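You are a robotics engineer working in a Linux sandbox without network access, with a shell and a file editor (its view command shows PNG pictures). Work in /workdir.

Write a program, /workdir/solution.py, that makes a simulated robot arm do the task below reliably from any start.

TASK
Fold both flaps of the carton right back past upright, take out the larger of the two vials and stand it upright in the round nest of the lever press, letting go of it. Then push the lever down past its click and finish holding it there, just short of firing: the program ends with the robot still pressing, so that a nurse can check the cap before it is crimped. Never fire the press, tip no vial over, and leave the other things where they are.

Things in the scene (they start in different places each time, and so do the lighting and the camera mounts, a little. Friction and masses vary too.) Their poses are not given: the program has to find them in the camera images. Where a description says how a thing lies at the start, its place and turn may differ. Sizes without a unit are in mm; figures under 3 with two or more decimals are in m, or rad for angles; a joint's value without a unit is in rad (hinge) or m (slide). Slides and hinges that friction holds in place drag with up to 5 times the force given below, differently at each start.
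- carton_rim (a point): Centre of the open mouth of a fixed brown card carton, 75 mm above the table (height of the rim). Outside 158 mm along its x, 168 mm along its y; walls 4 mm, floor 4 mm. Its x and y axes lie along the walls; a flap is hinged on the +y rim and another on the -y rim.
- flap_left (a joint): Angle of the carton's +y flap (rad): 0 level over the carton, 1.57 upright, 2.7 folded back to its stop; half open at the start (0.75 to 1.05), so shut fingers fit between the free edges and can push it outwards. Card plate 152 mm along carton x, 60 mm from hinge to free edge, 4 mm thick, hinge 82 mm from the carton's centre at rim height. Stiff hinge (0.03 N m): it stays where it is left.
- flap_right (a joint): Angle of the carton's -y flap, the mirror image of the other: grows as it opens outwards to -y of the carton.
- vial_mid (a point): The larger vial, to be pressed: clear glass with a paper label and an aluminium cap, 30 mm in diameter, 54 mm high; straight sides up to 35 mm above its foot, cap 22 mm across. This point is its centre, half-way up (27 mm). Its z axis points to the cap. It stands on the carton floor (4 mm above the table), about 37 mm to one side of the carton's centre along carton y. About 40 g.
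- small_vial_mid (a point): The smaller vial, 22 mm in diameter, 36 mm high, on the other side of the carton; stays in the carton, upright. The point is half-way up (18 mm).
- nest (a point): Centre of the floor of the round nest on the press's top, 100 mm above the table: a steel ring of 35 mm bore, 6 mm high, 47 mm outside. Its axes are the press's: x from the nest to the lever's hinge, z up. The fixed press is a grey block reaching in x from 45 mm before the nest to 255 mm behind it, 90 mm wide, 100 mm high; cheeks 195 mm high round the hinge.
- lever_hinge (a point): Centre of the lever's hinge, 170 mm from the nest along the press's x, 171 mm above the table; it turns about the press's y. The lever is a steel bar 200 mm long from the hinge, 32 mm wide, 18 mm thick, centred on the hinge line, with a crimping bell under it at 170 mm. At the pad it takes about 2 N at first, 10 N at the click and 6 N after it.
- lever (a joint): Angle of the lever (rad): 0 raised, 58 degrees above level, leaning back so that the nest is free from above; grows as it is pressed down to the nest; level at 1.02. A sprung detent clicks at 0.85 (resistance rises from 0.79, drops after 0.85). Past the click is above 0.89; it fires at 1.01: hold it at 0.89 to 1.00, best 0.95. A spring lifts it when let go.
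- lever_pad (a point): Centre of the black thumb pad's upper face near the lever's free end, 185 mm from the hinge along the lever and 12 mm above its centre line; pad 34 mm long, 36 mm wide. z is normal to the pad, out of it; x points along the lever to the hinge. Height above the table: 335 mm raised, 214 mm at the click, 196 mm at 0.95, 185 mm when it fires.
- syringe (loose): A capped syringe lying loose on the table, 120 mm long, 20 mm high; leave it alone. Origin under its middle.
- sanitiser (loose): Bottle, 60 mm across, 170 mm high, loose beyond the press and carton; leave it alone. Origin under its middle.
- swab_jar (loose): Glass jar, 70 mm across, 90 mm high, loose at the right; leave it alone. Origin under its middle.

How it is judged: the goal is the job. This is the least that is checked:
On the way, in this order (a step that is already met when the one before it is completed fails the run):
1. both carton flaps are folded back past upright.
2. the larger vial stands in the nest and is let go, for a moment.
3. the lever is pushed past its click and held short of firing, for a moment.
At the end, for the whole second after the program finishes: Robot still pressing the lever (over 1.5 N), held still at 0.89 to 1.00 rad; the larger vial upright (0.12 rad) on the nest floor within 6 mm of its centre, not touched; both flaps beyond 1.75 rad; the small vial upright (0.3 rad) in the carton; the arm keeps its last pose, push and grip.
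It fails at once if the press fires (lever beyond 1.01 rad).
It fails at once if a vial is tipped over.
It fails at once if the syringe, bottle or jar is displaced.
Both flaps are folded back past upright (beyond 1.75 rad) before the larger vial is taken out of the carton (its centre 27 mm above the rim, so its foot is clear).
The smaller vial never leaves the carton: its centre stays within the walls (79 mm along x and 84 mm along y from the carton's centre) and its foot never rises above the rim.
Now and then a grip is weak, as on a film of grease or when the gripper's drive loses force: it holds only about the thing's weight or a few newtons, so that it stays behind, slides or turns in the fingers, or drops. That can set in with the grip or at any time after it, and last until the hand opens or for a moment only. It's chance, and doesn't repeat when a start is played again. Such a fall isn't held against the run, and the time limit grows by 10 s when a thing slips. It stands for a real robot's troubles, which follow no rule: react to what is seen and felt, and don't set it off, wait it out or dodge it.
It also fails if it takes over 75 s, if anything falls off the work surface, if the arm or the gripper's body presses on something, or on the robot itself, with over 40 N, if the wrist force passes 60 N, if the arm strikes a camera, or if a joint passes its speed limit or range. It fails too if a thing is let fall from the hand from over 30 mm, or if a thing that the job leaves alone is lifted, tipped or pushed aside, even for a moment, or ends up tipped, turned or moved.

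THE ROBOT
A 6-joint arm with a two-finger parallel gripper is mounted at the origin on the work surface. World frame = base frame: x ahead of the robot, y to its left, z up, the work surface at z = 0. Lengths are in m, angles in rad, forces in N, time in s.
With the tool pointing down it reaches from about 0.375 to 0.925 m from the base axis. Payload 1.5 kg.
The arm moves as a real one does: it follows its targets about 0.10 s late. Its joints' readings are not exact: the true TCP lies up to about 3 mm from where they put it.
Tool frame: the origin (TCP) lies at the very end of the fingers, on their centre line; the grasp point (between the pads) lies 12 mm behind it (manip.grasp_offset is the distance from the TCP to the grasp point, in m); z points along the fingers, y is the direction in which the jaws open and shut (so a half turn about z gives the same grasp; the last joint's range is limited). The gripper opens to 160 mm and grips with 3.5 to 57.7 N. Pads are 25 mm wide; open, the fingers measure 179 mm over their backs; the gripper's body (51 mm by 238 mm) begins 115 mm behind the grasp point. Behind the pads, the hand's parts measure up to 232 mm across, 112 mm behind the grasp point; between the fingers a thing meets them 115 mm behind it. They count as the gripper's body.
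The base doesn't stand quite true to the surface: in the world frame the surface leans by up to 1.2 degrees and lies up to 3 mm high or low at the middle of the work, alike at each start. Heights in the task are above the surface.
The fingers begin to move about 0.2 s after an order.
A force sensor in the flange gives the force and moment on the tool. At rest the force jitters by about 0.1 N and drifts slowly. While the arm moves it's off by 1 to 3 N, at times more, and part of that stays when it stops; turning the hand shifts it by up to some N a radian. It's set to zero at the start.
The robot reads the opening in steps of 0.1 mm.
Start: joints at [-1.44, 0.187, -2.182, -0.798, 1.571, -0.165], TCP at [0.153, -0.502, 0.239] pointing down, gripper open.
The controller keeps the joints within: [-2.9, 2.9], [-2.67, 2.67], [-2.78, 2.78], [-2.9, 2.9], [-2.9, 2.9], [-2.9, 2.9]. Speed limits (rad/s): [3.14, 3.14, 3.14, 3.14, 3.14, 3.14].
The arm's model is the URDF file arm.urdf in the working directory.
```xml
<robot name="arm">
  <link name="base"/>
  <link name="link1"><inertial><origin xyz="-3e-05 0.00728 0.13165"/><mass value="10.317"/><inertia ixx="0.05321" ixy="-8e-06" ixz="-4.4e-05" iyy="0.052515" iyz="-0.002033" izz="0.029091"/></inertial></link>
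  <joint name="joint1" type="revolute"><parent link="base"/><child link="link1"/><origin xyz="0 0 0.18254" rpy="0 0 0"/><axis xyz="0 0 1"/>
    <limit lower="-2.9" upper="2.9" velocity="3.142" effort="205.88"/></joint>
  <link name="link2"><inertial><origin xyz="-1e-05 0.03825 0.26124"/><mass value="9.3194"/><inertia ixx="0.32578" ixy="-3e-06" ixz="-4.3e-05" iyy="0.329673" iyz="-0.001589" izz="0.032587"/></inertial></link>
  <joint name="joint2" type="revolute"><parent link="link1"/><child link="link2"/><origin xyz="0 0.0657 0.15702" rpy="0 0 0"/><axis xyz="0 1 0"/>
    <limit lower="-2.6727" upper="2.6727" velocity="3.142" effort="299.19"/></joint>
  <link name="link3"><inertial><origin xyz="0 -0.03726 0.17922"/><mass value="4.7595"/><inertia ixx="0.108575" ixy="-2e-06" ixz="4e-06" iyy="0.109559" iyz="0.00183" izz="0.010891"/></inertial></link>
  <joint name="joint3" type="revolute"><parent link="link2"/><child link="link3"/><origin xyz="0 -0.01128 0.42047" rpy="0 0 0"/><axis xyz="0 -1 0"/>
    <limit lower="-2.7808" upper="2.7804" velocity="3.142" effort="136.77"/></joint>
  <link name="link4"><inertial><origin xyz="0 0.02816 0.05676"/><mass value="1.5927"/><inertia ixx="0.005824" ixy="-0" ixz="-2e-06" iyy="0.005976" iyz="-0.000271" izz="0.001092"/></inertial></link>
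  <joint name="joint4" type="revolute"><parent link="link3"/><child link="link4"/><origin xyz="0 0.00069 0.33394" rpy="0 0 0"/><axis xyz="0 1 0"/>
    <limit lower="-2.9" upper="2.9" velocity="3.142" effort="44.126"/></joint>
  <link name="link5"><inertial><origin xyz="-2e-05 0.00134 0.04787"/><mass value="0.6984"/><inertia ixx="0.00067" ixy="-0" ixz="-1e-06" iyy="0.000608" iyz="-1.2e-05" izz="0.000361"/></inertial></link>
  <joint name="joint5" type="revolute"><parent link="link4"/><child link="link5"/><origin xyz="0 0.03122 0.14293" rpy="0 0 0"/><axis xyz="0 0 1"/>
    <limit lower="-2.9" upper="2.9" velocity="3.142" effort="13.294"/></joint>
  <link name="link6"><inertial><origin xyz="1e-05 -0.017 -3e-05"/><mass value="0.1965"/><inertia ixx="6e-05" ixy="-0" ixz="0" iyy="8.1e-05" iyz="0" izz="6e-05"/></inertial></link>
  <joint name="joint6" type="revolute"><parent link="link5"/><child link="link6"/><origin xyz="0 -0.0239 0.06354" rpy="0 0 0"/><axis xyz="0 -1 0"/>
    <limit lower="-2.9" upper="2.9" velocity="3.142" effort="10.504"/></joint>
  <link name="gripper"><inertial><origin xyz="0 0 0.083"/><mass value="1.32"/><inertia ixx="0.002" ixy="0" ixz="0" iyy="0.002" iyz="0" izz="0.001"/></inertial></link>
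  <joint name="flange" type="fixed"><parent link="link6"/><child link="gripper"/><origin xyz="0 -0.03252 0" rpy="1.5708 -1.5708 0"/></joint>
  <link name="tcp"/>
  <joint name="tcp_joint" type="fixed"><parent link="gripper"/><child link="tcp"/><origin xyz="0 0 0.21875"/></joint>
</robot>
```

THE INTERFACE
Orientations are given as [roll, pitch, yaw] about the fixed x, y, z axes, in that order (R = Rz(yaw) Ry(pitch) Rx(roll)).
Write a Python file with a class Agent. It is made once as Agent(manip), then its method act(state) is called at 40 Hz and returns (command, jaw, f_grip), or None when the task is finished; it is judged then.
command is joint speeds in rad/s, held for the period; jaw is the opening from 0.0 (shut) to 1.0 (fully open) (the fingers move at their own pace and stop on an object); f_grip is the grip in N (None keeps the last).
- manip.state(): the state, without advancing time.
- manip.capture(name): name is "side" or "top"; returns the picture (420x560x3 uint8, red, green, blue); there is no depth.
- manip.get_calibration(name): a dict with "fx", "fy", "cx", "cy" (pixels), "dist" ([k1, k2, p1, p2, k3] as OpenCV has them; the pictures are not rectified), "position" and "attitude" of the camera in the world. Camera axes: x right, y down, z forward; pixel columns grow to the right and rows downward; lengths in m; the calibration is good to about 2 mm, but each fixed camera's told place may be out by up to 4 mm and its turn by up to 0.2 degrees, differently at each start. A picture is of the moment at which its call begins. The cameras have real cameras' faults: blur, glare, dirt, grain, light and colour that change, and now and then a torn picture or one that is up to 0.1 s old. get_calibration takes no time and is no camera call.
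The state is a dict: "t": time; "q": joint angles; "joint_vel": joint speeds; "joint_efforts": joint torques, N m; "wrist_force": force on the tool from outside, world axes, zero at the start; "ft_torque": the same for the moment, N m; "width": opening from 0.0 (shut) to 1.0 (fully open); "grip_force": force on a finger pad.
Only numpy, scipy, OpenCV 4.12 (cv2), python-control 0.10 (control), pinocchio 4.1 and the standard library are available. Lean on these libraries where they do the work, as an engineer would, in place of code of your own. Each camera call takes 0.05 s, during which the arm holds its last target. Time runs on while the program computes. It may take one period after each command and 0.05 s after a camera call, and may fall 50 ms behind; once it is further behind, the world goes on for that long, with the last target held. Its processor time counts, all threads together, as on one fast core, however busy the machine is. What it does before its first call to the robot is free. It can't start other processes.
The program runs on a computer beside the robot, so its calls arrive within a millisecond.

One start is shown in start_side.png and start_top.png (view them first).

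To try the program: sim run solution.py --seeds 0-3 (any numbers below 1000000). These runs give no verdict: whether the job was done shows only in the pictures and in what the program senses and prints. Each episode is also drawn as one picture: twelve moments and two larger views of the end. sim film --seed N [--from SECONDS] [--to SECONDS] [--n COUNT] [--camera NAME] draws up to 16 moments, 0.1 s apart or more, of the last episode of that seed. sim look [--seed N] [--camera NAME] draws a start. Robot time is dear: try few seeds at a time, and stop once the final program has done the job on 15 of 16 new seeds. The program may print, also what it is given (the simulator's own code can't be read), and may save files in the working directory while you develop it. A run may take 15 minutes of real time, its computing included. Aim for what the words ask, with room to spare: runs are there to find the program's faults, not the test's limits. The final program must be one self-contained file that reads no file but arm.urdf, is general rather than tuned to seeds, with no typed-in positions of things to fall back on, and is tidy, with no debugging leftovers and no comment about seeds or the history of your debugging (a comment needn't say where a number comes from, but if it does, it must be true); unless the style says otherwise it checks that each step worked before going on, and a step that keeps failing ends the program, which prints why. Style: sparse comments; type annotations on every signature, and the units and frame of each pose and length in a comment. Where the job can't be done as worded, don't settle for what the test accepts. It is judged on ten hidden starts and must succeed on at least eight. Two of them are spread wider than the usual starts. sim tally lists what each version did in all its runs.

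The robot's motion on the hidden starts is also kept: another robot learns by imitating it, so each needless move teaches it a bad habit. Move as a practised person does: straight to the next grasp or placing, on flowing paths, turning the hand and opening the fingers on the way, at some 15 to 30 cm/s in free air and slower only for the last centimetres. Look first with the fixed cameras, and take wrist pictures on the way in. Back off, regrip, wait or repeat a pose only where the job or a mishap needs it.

View /workdir/start_side.png

View /workdir/start_top.png

```bash
cd /workdir; ls -la; sim --help; sim run --help; sim look --help; sim film --help; nproc; python3 -V; cat arm.urdf | head -50
```

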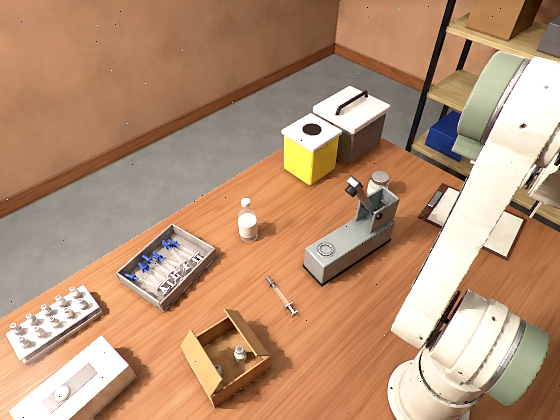

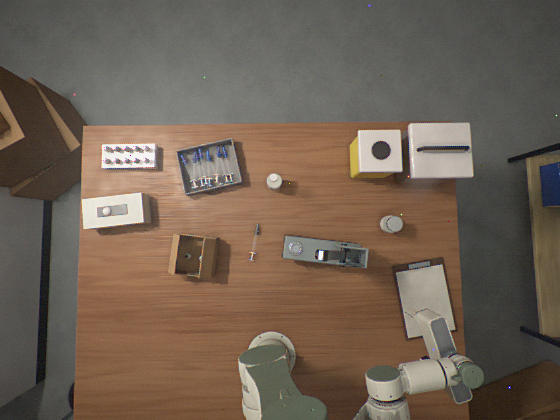

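```text
total 728
drwxr-xr-x  3 agent agent   4096 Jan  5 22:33 .
drwxr-xr-x 23 root  root    4096 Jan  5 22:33 ..
-rw-r--r--  1 agent agent   3054 Jan  1  1970 arm.urdf
drwxr-xr-x  2 agent agent   4096 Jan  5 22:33 pics
-rw-r--r--  1 agent agent 367375 Jan  1  1970 start_side.png
-rw-r--r--  1 agent agent 359202 Jan  1  1970 start_top.png
usage: sim [-h] {run,look,film,tally} ...

positional arguments:
  {run,look,film,tally}

options:
  -h, --help            show this help message and exit
usage: sim run [-h] [--seeds SEEDS] [--film] program

positional arguments:
  program

options:
  -h, --help     show this help message and exit
  --seeds SEEDS
  --film
usage: sim look [-h] [--seed SEED] [--camera CAMERA]

options:
  -h, --help       show this help message and exit
  --seed SEED
  --camera CAMERA
usage: sim film [-h] [--seed SEED] [--from START] [--to STOP] [--n N]
                [--camera CAMERA]

options:
  -h, --help       show this help message and exit
  --seed SEED
  --from START
  --to STOP
  --n N
  --camera CAMERA
4
Python 3.13.15
<robot name="arm">
  <link name="base"/>
  <link name="link1"><inertial><origin xyz="-3e-05 0.00728 0.13165"/><mass value="10.317"/><inertia ixx="0.05321" ixy="-8e-06" ixz="-4.4e-05" iyy="0.052515" iyz="-0.002033" izz="0.029091"/></inertial></link>
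  <joint name="joint1" type="revolute"><parent link="base"/><child link="link1"/><origin xyz="0 0 0.18254" rpy="0 0 0"/><axis xyz="0 0 1"/>
    <limit lower="-2.9" upper="2.9" velocity="3.142" effort="205.88"/></joint>
  <link name="link2"><inertial><origin xyz="-1e-05 0.03825 0.26124"/><mass value="9.3194"/><inertia ixx="0.32578" ixy="-3e-06" ixz="-4.3e-05" iyy="0.329673" iyz="-0.001589" izz="0.032587"/></inertial></link>
  <joint name="joint2" type="revolute"><parent link="link1"/><child link="link2"/><origin xyz="0 0.0657 0.15702" rpy="0 0 0"/><axis xyz="0 1 0"/>
    <limit lower="-2.6727" upper="2.6727" velocity="3.142" effort="299.19"/></joint>
  <link name="link3"><inertial><origin xyz="0 -0.03726 0.17922"/><mass value="4.7595"/><inertia ixx="0.108575" ixy="-2e-06" ixz="4e-06" iyy="0.109559" iyz="0.00183" izz="0.010891"/></inertial></link>
  <joint name="joint3" type="revolute"><parent link="link2"/><child link="link3"/><origin xyz="0 -0.01128 0.42047" rpy="0 0 0"/><axis xyz="0 -1 0"/>
    <limit lower="-2.7808" upper="2.7804" velocity="3.142" effort="136.77"/></joint>
  <link name="link4"><inertial><origin xyz="0 0.02816 0.05676"/><mass value="1.5927"/><inertia ixx="0.005824" ixy="-0" ixz="-2e-06" iyy="0.005976" iyz="-0.000271" izz="0.001092"/></inertial></link>
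  <joint name="joint4" type="revolute"><parent link="link3"/><child link="link4"/><origin xyz="0 0.00069 0.33394" rpy="0 0 0"/><axis xyz="0 1 0"/>
    <limit lower="-2.9" upper="2.9" velocity="3.142" effort="44.126"/></joint>
  <link name="link5"><inertial><origin xyz="-2e-05 0.00134 0.04787"/><mass value="0.6984"/><inertia ixx="0.00067" ixy="-0" ixz="-1e-06" iyy="0.000608" iyz="-1.2e-05" izz="0.000361"/></inertial></link>
  <joint name="joint5" type="revolute"><parent link="link4"/><child link="link5"/><origin xyz="0 0.03122 0.14293" rpy="0 0 0"/><axis xyz="0 0 1"/>
    <limit lower="-2.9" upper="2.9" velocity="3.142" effort="13.294"/></joint>
  <link name="link6"><inertial><origin xyz="1e-05 -0.017 -3e-05"/><mass value="0.1965"/><inertia ixx="6e-05" ixy="-0" ixz="0" iyy="8.1e-05" iyz="0" izz="6e-05"/></inertial></link>
  <joint name="joint6" type="revolute"><parent link="link5"/><child link="link6"/><origin xyz="0 -0.0239 0.06354" rpy="0 0 0"/><axis xyz="0 -1 0"/>
    <limit lower="-2.9" upper="2.9" velocity="3.142" effort="10.504"/></joint>
  <link name="gripper"><inertial><origin xyz="0 0 0.083"/><mass value="1.32"/><inertia ixx="0.002" ixy="0" ixz="0" iyy="0.002" iyz="0" izz="0.001"/></inertial></link>
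  <joint name="flange" type="fixed"><parent link="link6"/><child link="gripper"/><origin xyz="0 -0.03252 0" rpy="1.5708 -1.5708 0"/></joint>
  <link name="tcp"/>
  <joint name="tcp_joint" type="fixed"><parent link="gripper"/><child link="tcp"/><origin xyz="0 0 0.21875"/></joint>
</robot>
```

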